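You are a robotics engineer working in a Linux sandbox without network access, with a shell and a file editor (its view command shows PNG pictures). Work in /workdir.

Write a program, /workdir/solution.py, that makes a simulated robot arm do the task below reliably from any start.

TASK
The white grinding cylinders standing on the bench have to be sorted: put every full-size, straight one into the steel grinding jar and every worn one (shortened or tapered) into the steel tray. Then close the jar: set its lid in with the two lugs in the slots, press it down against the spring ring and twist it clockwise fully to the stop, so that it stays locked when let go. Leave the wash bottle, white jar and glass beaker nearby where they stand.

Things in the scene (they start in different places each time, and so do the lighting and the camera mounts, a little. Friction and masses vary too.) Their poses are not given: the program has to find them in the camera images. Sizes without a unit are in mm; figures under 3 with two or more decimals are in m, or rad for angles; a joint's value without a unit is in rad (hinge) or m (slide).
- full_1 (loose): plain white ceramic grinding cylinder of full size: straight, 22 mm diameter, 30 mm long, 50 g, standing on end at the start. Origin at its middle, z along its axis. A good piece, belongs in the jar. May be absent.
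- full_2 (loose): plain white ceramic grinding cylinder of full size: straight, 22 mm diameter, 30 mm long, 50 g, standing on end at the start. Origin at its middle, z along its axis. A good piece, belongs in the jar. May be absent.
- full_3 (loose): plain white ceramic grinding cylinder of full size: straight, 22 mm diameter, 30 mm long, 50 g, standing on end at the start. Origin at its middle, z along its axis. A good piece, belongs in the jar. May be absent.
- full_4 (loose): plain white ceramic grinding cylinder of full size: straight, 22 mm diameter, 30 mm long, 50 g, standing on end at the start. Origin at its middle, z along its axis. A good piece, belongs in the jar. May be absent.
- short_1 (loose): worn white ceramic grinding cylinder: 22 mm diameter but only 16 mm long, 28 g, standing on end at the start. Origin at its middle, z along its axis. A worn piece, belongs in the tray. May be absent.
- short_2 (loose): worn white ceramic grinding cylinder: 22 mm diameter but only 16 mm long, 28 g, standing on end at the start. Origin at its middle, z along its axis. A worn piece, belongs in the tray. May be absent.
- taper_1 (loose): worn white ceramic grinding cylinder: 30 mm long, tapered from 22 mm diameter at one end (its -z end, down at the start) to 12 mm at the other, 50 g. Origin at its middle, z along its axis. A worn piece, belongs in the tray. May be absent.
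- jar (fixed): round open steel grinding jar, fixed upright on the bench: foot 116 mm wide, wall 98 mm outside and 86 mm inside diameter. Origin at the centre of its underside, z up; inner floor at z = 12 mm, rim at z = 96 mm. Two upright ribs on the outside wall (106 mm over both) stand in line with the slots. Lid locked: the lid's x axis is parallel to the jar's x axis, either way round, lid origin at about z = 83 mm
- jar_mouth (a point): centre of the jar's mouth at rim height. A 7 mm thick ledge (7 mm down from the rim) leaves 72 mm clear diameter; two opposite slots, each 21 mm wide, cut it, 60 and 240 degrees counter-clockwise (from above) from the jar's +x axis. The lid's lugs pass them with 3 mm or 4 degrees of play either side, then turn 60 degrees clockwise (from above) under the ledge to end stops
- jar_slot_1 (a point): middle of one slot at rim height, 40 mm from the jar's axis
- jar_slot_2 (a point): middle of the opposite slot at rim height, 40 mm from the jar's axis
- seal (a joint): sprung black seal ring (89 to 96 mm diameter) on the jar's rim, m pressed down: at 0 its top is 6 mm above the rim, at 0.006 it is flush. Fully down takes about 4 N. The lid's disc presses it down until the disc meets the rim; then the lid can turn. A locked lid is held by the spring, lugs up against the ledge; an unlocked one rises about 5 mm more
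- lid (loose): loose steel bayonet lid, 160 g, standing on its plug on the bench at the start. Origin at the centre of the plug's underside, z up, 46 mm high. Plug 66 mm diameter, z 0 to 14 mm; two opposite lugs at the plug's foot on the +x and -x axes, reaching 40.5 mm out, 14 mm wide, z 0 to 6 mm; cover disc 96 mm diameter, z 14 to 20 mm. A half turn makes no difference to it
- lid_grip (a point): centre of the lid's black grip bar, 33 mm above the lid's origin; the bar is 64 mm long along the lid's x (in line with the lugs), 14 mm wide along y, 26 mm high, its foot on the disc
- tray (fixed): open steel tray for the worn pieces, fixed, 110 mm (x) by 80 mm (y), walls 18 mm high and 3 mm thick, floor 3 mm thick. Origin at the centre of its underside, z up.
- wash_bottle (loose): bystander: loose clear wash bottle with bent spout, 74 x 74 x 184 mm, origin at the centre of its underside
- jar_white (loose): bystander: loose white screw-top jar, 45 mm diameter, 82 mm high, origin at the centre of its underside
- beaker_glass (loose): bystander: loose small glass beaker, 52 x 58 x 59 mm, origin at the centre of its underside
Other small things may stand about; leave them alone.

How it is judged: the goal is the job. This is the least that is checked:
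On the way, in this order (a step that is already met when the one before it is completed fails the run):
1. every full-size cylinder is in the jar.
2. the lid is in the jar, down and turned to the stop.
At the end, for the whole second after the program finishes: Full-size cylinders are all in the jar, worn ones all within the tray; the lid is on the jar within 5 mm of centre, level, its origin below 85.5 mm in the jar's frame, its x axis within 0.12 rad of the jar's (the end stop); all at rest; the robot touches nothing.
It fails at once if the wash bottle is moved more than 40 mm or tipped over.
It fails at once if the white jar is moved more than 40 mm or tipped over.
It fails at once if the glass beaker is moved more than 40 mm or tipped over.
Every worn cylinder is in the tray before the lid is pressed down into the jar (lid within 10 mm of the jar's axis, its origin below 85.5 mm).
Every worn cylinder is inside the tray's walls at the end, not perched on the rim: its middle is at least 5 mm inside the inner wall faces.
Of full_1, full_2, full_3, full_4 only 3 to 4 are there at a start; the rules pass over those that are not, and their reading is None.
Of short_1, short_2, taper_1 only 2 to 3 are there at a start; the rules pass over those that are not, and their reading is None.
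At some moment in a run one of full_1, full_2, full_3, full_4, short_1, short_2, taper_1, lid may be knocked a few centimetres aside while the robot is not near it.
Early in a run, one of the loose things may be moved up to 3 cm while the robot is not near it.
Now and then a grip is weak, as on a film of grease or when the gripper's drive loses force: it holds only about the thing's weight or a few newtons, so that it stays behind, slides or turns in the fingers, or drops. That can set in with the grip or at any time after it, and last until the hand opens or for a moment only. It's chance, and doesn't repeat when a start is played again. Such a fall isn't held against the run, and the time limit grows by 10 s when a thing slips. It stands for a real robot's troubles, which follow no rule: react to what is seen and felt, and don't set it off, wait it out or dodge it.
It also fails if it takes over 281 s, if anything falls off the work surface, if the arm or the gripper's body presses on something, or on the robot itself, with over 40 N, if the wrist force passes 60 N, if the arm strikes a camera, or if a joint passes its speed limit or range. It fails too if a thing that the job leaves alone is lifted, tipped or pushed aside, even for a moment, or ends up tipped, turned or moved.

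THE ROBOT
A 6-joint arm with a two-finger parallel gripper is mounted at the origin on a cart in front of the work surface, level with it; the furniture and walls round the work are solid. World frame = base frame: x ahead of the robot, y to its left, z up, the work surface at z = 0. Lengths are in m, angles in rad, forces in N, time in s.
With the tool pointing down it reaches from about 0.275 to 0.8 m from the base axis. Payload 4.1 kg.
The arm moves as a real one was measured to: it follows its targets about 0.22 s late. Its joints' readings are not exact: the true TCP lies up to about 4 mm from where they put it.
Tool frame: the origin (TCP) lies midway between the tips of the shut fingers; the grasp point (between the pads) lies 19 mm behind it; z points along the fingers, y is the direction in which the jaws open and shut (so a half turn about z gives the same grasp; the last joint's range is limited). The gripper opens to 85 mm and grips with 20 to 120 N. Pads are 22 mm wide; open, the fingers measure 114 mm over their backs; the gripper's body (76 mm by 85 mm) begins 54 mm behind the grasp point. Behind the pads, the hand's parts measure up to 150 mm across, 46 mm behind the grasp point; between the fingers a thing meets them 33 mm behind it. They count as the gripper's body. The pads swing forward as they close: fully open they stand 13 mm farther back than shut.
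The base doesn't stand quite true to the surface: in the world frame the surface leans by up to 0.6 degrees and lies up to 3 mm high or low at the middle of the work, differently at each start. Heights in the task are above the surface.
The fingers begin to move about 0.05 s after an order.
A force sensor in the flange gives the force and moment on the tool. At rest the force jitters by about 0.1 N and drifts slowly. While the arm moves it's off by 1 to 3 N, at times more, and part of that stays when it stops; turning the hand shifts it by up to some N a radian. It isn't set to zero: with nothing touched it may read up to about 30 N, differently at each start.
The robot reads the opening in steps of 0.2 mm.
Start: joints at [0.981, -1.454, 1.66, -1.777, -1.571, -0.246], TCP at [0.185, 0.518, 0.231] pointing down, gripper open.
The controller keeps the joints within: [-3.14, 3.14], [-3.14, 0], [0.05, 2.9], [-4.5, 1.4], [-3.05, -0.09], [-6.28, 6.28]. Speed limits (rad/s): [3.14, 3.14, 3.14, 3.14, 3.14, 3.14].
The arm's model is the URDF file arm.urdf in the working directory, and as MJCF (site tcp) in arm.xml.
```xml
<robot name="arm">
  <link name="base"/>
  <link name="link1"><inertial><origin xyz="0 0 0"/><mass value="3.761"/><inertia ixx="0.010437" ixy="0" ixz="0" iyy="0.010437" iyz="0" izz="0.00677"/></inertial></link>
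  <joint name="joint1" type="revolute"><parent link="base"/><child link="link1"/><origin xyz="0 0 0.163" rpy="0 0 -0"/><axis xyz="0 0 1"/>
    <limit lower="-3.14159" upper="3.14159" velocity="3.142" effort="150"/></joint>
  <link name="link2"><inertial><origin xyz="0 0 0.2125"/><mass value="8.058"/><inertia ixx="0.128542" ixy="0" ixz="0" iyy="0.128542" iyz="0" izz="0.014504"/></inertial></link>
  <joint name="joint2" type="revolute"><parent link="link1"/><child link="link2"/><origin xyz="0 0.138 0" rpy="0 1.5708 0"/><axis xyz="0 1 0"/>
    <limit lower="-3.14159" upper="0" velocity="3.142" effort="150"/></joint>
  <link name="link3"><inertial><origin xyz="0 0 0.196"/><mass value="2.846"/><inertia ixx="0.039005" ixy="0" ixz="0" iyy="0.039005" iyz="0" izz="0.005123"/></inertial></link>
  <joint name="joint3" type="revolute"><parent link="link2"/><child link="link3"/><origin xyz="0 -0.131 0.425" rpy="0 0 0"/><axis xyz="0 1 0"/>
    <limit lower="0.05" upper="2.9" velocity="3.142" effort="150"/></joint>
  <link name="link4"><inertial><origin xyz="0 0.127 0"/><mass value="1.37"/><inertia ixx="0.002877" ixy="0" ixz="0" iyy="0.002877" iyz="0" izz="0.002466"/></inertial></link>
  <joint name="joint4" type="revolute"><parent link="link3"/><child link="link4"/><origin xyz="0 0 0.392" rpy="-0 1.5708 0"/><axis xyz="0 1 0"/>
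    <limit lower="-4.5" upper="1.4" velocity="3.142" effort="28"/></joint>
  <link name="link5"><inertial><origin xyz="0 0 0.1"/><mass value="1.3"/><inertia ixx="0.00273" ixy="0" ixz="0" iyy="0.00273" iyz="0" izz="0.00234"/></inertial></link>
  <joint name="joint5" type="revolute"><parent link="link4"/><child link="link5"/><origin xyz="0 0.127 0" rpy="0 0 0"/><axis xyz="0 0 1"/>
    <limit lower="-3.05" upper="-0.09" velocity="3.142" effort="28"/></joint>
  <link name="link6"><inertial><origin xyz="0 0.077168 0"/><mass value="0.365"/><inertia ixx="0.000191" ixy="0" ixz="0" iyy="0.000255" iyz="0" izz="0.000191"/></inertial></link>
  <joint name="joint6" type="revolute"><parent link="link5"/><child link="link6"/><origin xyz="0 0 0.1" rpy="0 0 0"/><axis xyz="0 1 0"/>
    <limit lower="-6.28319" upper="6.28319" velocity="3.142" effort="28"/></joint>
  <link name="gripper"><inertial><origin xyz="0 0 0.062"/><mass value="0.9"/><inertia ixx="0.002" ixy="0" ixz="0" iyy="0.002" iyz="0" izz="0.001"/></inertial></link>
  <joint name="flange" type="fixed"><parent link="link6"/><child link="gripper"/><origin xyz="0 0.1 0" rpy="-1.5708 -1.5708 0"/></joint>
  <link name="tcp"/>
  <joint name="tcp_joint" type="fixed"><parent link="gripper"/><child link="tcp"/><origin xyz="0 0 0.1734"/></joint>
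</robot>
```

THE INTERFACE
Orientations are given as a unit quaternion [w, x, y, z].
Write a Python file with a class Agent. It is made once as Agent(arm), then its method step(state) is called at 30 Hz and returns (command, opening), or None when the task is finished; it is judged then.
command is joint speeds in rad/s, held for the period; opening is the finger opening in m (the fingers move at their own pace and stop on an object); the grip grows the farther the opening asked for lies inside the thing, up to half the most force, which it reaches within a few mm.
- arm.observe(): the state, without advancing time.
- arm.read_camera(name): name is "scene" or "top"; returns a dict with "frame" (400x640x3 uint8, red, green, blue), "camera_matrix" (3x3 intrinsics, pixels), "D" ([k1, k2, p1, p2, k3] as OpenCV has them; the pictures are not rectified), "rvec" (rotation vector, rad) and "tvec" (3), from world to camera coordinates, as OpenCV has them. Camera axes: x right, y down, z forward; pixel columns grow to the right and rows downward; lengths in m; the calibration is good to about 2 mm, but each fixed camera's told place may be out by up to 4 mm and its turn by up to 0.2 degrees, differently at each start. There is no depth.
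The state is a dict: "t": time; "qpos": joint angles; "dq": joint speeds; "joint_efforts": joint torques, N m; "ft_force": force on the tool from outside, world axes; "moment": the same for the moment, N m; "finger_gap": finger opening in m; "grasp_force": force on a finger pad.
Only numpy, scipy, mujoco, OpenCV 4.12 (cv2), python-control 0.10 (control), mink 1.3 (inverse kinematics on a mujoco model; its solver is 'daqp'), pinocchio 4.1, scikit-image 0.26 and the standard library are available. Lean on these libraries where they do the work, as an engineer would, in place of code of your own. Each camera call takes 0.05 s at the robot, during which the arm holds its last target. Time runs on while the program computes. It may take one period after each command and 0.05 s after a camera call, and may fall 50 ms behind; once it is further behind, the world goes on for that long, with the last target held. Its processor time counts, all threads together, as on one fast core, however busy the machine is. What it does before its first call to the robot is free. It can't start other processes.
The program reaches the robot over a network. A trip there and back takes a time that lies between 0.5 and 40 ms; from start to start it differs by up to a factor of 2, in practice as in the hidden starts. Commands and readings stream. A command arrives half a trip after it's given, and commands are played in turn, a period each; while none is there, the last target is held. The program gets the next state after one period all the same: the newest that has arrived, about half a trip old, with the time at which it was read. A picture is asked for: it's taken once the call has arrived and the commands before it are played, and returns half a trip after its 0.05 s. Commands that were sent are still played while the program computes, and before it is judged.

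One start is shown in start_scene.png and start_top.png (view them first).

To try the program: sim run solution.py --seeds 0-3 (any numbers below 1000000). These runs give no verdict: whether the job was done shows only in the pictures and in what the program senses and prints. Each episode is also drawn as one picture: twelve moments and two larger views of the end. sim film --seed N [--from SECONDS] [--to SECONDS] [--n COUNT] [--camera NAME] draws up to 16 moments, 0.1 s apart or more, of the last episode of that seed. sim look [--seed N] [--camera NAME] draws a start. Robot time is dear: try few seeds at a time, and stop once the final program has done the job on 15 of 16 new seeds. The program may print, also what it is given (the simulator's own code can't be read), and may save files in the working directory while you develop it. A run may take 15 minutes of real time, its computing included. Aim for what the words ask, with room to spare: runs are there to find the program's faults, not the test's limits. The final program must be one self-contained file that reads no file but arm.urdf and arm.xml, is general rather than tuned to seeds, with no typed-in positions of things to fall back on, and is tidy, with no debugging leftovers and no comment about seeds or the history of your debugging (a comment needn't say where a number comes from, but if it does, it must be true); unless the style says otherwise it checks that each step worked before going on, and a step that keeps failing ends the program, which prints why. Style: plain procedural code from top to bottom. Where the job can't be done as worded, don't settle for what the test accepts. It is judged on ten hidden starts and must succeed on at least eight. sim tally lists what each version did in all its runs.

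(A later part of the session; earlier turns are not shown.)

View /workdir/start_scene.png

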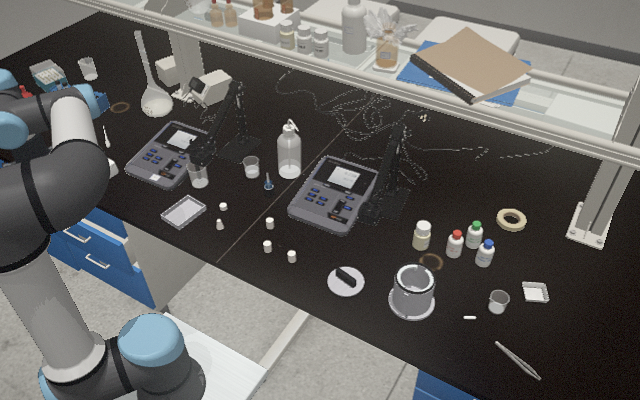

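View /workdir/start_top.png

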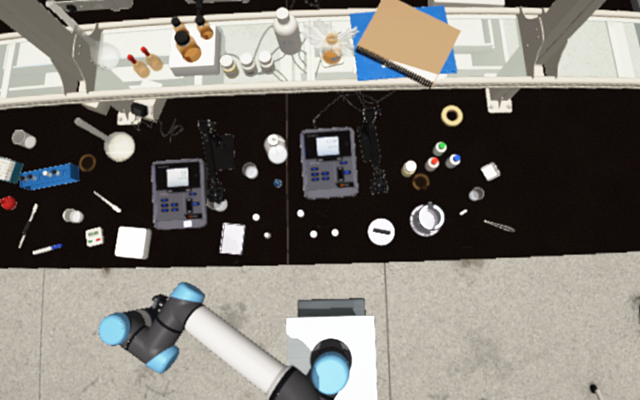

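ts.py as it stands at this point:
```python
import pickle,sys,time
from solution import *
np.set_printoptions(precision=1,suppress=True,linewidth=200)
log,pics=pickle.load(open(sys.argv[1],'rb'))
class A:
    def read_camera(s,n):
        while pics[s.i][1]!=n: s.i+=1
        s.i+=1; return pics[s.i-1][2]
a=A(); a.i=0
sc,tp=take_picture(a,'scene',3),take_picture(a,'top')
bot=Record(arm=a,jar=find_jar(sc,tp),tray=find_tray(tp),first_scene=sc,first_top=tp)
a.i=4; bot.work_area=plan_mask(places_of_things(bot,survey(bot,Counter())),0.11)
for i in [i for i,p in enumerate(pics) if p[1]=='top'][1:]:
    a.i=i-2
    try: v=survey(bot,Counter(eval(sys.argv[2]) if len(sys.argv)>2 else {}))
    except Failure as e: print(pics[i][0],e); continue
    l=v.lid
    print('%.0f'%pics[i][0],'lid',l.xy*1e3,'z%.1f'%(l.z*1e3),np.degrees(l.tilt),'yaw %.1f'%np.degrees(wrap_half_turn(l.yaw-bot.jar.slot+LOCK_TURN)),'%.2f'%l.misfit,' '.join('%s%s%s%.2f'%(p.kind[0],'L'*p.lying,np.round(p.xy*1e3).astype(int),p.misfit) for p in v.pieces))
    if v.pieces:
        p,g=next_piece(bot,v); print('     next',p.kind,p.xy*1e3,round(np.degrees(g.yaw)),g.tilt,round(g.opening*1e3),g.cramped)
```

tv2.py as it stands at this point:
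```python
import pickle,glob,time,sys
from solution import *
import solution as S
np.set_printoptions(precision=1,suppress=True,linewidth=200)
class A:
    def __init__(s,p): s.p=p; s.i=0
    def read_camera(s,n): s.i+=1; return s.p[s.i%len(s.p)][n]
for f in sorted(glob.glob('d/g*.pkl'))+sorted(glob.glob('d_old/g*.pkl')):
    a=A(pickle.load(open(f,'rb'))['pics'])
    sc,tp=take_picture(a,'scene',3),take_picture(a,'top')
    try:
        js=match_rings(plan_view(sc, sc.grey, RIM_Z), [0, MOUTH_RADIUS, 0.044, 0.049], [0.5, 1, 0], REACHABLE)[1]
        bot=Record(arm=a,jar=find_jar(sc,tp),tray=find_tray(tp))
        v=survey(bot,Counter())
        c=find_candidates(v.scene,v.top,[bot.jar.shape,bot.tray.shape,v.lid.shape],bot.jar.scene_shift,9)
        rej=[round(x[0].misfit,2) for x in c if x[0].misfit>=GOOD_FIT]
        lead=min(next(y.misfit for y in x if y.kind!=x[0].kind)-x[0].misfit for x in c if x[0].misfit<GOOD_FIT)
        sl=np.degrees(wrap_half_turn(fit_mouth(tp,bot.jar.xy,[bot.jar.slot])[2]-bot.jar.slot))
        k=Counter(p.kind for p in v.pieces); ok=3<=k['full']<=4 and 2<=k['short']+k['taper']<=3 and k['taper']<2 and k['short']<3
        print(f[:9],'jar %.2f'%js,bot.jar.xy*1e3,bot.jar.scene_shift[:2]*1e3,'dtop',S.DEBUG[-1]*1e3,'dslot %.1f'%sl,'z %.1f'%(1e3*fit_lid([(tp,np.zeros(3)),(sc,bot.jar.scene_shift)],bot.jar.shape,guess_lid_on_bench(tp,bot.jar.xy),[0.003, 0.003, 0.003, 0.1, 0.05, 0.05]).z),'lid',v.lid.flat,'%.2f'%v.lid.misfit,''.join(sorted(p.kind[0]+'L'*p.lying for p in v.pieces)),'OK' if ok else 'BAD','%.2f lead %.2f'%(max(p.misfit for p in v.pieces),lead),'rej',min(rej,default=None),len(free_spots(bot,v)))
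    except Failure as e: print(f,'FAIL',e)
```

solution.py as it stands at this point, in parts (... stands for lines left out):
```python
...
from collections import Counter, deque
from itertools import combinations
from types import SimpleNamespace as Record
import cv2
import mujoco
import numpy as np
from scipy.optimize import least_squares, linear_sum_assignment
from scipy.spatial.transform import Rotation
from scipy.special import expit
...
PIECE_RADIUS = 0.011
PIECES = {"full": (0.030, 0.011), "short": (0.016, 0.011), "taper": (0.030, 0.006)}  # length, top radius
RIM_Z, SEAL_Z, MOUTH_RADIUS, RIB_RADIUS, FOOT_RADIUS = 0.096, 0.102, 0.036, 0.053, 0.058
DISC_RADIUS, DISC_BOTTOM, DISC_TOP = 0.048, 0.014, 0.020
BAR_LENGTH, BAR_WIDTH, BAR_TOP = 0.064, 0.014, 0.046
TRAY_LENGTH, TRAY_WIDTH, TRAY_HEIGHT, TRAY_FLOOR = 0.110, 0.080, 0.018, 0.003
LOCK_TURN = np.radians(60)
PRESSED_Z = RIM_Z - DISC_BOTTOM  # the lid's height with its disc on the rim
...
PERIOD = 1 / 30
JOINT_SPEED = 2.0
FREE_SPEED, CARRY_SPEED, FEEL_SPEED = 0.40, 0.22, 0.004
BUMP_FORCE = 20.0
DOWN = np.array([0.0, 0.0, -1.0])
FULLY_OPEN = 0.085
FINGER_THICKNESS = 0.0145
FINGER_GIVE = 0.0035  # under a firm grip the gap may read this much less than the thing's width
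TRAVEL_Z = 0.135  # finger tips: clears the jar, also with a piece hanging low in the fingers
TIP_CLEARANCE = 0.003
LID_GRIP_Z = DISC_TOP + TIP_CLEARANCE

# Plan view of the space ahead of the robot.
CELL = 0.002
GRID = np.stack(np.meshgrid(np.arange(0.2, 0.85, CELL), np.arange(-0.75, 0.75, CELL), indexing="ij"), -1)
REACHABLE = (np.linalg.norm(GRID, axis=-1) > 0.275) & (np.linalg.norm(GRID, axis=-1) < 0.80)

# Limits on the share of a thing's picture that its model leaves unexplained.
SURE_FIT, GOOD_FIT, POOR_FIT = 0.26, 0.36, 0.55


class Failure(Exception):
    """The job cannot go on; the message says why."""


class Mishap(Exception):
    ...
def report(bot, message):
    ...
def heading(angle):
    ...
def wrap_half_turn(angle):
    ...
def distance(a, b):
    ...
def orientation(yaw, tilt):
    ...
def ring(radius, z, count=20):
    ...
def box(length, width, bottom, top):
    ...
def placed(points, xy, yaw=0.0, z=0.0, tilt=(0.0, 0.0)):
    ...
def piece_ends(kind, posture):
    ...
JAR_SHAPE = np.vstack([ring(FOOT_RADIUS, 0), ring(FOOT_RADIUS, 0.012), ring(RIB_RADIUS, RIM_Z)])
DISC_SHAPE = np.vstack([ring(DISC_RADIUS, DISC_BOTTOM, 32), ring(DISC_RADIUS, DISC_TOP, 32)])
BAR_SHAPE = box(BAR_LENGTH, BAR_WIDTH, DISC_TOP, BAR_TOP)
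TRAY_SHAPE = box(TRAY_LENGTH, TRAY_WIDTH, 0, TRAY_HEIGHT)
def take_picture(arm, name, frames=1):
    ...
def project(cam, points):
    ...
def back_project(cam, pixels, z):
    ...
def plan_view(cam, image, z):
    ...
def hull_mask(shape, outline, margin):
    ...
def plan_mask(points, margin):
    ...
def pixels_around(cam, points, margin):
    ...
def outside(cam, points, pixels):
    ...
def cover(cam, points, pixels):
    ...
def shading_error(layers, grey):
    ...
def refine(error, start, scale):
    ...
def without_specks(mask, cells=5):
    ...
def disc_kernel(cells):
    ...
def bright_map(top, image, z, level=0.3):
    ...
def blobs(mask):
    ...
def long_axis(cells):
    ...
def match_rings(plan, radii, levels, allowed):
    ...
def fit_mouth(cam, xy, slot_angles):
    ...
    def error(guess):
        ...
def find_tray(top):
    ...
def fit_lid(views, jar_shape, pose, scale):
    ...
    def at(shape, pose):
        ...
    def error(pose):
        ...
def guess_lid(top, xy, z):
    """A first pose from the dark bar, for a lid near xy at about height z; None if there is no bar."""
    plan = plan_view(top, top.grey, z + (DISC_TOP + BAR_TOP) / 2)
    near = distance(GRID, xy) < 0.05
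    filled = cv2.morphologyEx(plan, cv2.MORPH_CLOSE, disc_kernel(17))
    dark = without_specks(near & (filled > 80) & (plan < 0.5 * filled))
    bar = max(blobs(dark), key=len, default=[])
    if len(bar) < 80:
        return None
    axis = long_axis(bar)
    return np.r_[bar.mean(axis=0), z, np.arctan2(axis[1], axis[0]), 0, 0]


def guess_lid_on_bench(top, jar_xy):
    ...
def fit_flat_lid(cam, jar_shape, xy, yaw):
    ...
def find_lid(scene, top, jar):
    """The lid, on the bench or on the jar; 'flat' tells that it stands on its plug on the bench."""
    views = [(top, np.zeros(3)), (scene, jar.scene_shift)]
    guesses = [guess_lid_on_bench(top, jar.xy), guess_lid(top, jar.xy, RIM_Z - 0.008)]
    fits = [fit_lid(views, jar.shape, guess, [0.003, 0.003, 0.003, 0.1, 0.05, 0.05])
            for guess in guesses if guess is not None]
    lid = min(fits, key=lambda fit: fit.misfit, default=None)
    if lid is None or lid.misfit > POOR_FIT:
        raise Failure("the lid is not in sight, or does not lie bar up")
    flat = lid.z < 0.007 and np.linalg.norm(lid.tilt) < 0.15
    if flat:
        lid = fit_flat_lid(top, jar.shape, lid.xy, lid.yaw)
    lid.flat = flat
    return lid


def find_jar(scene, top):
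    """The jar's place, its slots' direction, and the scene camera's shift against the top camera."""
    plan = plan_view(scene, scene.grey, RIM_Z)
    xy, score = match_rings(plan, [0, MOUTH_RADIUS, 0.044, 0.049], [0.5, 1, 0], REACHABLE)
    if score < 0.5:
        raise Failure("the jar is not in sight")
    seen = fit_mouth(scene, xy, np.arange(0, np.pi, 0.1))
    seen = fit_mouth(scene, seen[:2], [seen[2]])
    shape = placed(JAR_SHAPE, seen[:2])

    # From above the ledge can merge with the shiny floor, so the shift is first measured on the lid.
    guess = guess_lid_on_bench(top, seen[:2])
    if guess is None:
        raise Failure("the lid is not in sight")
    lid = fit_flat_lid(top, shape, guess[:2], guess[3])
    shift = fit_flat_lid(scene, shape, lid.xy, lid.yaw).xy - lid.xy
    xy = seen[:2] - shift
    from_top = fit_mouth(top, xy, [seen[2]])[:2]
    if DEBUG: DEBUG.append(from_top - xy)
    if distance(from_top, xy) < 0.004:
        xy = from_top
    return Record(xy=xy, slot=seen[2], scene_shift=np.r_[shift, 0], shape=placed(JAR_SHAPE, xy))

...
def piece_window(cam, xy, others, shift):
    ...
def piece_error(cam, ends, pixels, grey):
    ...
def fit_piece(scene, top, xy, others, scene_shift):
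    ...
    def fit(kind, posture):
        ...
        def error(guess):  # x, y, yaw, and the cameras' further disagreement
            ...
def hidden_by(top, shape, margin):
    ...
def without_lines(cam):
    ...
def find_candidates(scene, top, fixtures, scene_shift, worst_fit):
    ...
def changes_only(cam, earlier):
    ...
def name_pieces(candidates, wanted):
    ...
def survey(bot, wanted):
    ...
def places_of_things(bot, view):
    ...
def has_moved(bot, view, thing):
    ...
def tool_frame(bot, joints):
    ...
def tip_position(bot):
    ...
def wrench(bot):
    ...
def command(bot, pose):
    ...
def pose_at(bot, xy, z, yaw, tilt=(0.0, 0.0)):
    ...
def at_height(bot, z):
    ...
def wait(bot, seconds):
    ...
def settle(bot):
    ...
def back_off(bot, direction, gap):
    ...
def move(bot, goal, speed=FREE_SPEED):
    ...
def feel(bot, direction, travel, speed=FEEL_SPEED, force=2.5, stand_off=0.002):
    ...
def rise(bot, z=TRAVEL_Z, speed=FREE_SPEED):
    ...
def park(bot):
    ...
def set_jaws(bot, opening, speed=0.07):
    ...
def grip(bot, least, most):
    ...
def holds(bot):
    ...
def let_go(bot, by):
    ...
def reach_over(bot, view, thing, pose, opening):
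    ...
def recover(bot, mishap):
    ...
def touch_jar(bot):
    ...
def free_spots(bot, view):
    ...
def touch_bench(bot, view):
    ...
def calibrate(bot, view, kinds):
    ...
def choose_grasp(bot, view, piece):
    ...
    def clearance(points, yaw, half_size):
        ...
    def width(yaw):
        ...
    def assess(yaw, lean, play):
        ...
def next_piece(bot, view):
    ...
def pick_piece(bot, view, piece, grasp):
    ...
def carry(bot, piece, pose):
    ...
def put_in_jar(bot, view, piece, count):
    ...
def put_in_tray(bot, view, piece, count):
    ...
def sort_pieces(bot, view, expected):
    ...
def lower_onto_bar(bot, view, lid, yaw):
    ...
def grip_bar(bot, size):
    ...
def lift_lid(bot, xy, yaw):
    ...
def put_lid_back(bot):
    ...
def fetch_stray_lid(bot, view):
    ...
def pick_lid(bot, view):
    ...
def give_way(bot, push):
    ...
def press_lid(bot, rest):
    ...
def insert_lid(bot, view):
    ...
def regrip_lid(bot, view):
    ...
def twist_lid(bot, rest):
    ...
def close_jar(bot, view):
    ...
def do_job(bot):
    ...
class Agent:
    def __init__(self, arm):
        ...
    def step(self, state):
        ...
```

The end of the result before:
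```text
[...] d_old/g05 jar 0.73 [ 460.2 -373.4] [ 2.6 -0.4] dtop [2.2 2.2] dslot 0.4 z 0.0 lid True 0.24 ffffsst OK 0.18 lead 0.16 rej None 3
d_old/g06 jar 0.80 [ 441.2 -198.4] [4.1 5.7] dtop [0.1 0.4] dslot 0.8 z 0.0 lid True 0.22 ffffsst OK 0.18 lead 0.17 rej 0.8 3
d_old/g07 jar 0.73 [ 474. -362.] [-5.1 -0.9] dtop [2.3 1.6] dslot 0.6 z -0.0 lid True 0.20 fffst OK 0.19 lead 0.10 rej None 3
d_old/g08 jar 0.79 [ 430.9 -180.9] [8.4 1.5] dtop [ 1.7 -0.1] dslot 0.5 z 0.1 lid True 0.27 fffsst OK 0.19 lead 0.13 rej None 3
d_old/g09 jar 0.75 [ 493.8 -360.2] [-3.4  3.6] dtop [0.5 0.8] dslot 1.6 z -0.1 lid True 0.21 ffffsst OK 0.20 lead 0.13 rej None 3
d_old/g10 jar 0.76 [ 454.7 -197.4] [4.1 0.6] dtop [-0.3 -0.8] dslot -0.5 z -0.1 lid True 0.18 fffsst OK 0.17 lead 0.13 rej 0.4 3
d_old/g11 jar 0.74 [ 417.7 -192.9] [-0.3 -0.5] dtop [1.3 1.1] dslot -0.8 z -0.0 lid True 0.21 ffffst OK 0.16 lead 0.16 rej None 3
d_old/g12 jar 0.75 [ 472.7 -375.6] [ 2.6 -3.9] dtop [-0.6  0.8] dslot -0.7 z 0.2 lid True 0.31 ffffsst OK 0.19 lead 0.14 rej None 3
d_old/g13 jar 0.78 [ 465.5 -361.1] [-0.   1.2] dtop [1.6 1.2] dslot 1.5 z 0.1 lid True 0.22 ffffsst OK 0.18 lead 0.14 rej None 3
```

```bash
cd /workdir; python3 - <<'E'
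s=open('solution.py').read()
def rep(a,b):
    global s
    assert s.count(a)==1,a
    s=s.replace(a,b)
rep("    if DEBUG: DEBUG.append(from_top - xy)\n","")
rep("\nDEBUG=[0]\n","")
rep("distance(from_top, xy) < 0.004","distance(from_top, xy) < 0.006")
rep("= 0.26, 0.36, 0.55","= 0.23, 0.32, 0.55")
rep('''    return Record(xy=xy, slot=seen[2], scene_shift=np.r_[shift, 0], shape=placed(JAR_SHAPE, xy))
''','''    return Record(xy=xy, slot=seen[2], shape=placed(JAR_SHAPE, xy),
                  scene_shift=np.r_[shift, 0], mouth_shift=np.r_[seen[:2] - xy, 0])
''')
rep("the scene camera's shift against the top camera.","the scene camera's shift against the top one, at bench and mouth.")
rep('''    """The jar's place, its slots' direction, and the''','''    """The jar's place and slot angle, and the''')
rep('''    views = [(top, np.zeros(3)), (scene, jar.scene_shift)]
    guesses = [guess_lid_on_bench(top, jar.xy), guess_lid(top, jar.xy, RIM_Z - 0.008)]
    fits = [fit_lid(views, jar.shape, guess, [0.003, 0.003, 0.003, 0.1, 0.05, 0.05])
            for guess in guesses if guess is not None]
''','''    guesses = [(guess_lid_on_bench(top, jar.xy), jar.scene_shift),
               (guess_lid(top, jar.xy, RIM_Z - 0.008), jar.mouth_shift)]
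    fits = [fit_lid([(top, np.zeros(3)), (scene, shift)], jar.shape, guess, [0.003, 0.003, 0.003, 0.1, 0.05, 0.05])
            for guess, shift in guesses if guess is not None]
''')
rep('''    dark = without_specks(near & (filled > 80) & (plan < 0.5 * filled))
    bar = max(blobs(dark), key=len, default=[])
    if len(bar) < 80:''','''    dark = without_specks(near & (filled > 80) & (plan < 0.6 * filled), 3)
    bar = max(blobs(dark), key=len, default=[])
    if len(bar) < 60:''')
open('solution.py','w').write(s)
t=open('tv2.py').read().replace("'dtop',S.DEBUG[-1]*1e3,","")
open('tv2.py','w').write(t)
E
sed -n '/^def find_jar/,/^def piece_window/p' solution.py; awk 'length>120' solution.py; OMP_NUM_THREADS=1 python3 tv2.py | grep -c "lid True.* OK"; for f in logs/*.pkl; do echo $f; python3 ts.py $f | grep -v next | tail -n +2; done
```

```text
def find_jar(scene, top):
    """The jar's place and slot angle, and the scene camera's shift against the top one, at bench and mouth."""
    plan = plan_view(scene, scene.grey, RIM_Z)
    xy, score = match_rings(plan, [0, MOUTH_RADIUS, 0.044, 0.049], [0.5, 1, 0], REACHABLE)
    if score < 0.5:
        raise Failure("the jar is not in sight")
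    seen = fit_mouth(scene, xy, np.arange(0, np.pi, 0.1))
    seen = fit_mouth(scene, seen[:2], [seen[2]])
    shape = placed(JAR_SHAPE, seen[:2])

    # From above the ledge can merge with the shiny floor, so the shift is first measured on the lid.
    guess = guess_lid_on_bench(top, seen[:2])
    if guess is None:
        raise Failure("the lid is not in sight")
    lid = fit_flat_lid(top, shape, guess[:2], guess[3])
    shift = fit_flat_lid(scene, shape, lid.xy, lid.yaw).xy - lid.xy
    xy = seen[:2] - shift
    from_top = fit_mouth(top, xy, [seen[2]])[:2]
    if distance(from_top, xy) < 0.006:
        xy = from_top
    return Record(xy=xy, slot=seen[2], shape=placed(JAR_SHAPE, xy),
                  scene_shift=np.r_[shift, 0], mouth_shift=np.r_[seen[:2] - xy, 0])

# ---------------------------------------------------------------- finding and classifying the pieces

def piece_window(cam, xy, others, shift):
63
logs/j431_181.pkl
41 lid [ 493.7 -376.2] z0.0 [0. 0.] yaw 31.9 0.27 s[449 -24]0.17 s[448 138]0.19 f[449 224]0.16 f[457  57]0.16 f[529 102]0.16 t[532 245]0.18
60 lid [ 448.3 -414.9] z0.0 [0. 0.] yaw 23.5 0.24 s[449 -24]0.17 s[448 138]0.19 f[449 224]0.16 f[457  57]0.16 f[530 103]0.16 t[532 245]0.18
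79 lid [ 430.5 -182.9] z89.0 [-0.3  1.7] yaw 62.4 0.30 s[449 -24]0.17 s[448 138]0.19 f[449 224]0.16 f[457  57]0.16 f[529 103]0.16 t[532 245]0.18
101 lid [ 431.5 -183.2] z83.7 [-1.3 -0.3] yaw -0.5 0.33 s[449 -24]0.17 s[448 138]0.19 f[449 224]0.16 f[457  57]0.16 f[530 103]0.16 t[532 245]0.18
logs/j432_197.pkl
120 lid [ 487.3 -366.1] z0.0 [0. 0.] yaw -12.3 0.20 
157 lid [ 431.9 -196.5] z84.7 [0.7 2.3] yaw 0.5 0.34 
logs/j441_198.pkl
48 lid [ 502.1 -372.3] z0.0 [0. 0.] yaw -14.2 0.22 s[413 222]0.13 f[452  61]0.13 f[464 195]0.13 f[458 218]0.13 s[532 101]0.15 t[529 270]0.16 f[541 179]0.14
99 lid [ 502.1 -372.3] z0.0 [0. 0.] yaw -14.2 0.22 f[464 195]0.13 f[458 218]0.13 f[541 179]0.14 fL[ 546 -127]0.15
123 lid [ 502.1 -372.3] z0.0 [0. 0.] yaw -14.1 0.22 f[464 195]0.13 f[458 218]0.13 fL[511  62]0.16
168 lid [ 502.1 -372.3] z0.0 [0. 0.] yaw -14.2 0.22 
logs/j445_198.pkl
86 lid [ 494.8 -362.7] z0.0 [0. 0.] yaw 73.0 0.19 f[386 155]0.18
102 lid [ 494.8 -362.7] z0.0 [0. 0.] yaw 73.0 0.19 
139 lid [ 445.1 -198.3] z84.1 [0.7 2. ] yaw 0.1 0.28 
logs/j449_191.pkl
65 lid [ 478.6 -375.1] z0.0 [0. 0.] yaw 32.9 0.23 f[449  -3]0.17 f[461  50]0.18 f[529 177]0.16 f[531 261]0.17
114 lid [ 478.6 -375.1] z0.0 [0. 0.] yaw 32.9 0.23 
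150 lid [ 448.3 -191.8] z85.3 [-2.8  2.2] yaw -0.9 0.29 
logs/j455_197.pkl
31 lid [ 481.  -379.1] z0.0 [0. 0.] yaw 65.1 0.18 s[453 224]0.15 f[462 -21]0.15 f[464 140]0.15 s[505  42]0.17 t[536  96]0.15 f[534 179]0.15
57 lid [ 481.  -379.1] z0.0 [0. 0.] yaw 65.1 0.18 s[453 224]0.15 f[462 -21]0.15 f[464 140]0.15 s[505  42]0.17 t[536  96]0.14 f[534 179]0.15
76 lid [ 454.  -200.3] z97.2 [-0.   0.9] yaw -78.6 0.31 s[453 224]0.15 f[462 -21]0.15 f[464 140]0.15 s[505  42]0.17 t[536  96]0.15 f[534 179]0.15
98 lid [ 481.3 -378.2] z0.0 [0. 0.] yaw -78.3 0.22 s[453 224]0.15 f[462 -21]0.15 f[464 140]0.15 s[505  42]0.17 t[536  96]0.14 f[534 179]0.15
140 lid [ 453.5 -199.1] z85.7 [-3.8  1.4] yaw -2.7 0.30 s[453 224]0.15 f[462 -21]0.15 f[464 140]0.15 s[505  42]0.16 t[536  96]0.14 f[534 179]0.14
logs/j460_373.pkl
63 lid [ 446.6 -183.9] z0.0 [0. 0.] yaw -84.1 0.24 f[451 148]0.18 f[464 -22]0.17 f[463 221]0.17 tL[509 228]0.15 f[521 105]0.15 s[527 254]0.15
78 lid [ 446.6 -183.9] z0.0 [0. 0.] yaw -84.1 0.24 f[451 148]0.18 f[464 -22]0.17 f[463 221]0.17 tL[508 226]0.16 f[521 105]0.15 s[527 254]0.16
92 lid [ 446.6 -183.9] z0.0 [0. 0.] yaw -84.2 0.24 f[451 148]0.18 f[465 -22]0.17 f[463 221]0.17 tL[507 223]0.16 f[521 105]0.15 s[527 254]0.17
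138 lid [ 446.6 -183.9] z0.0 [0. 0.] yaw -84.1 0.24 f[451 148]0.18 f[463 221]0.17 f[521 105]0.15 fL[ 548 -300]0.15
164 lid [ 446.6 -183.9] z0.0 [0. 0.] yaw -84.2 0.24 f[451 148]0.18 f[463 221]0.17 fL[507 -32]0.18
209 lid [ 446.6 -183.9] z0.0 [0. 0.] yaw -84.1 0.24 
logs/j470_368.pkl
131 lid [ 435.6 -175.8] z0.0 [0. 0.] yaw -12.8 0.18 
168 lid [ 470.5 -368.4] z83.8 [1.  2.8] yaw 0.8 0.31 
logs/j474_362.pkl
41 lid [ 444.4 -181.7] z0.0 [0. 0.] yaw 32.2 0.20 s[458 227]0.16 t[465  59]0.15 f[478 161]0.18 f[523 270]0.19 f[534 101]0.17
60 lid [ 418.  -188.4] z0.0 [0. 0.] yaw 32.9 0.19 s[458 227]0.16 t[465  59]0.15 f[478 161]0.18 f[523 270]0.18 f[534 101]0.17
78 lid [ 473.4 -360.9] z89.4 [0.6 2.2] yaw 62.1 0.29 s[458 227]0.16 t[465  59]0.15 f[478 161]0.18 f[523 270]0.18 f[534 101]0.17
102 lid [ 473.6 -361.7] z84.8 [-1.9  0.7] yaw -1.9 0.32 s[458 227]0.16 t[465  59]0.15 f[478 161]0.18 f[523 270]0.19 f[534 101]0.17
logs/j494_360.pkl
42 lid [ 402.7 -152. ] z0.0 [0. 0.] yaw 50.1 0.23 s[466  53]0.16 f[469 -19]0.19 t[468 152]0.20 f[470 232]0.16 s[529 100]0.16 f[543 177]0.16 f[547 255]0.18
61 lid [ 488.5 -348.5] z101.1 [16.   8.6] yaw -84.1 0.46 s[466  53]0.17 f[469 -19]0.19 t[468 152]0.20 f[470 232]0.16 s[529  99]0.16 f[543 176]0.16 f[547 255]0.18
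83 lid [ 456.1 -195.8] z0.0 [0. 0.] yaw -84.5 0.22 s[466  53]0.17 f[469 -19]0.19 t[468 152]0.20 f[470 232]0.16 s[529 100]0.16 f[543 176]0.16 f[547 255]0.18
120 lid [ 494.1 -360.9] z83.4 [-0.  -0.6] yaw 1.0 0.34 s[466  53]0.16 f[469 -19]0.19 t[468 152]0.20 f[470 232]0.16 s[529 100]0.17 f[543 176]0.16 f[547 255]0.18
```

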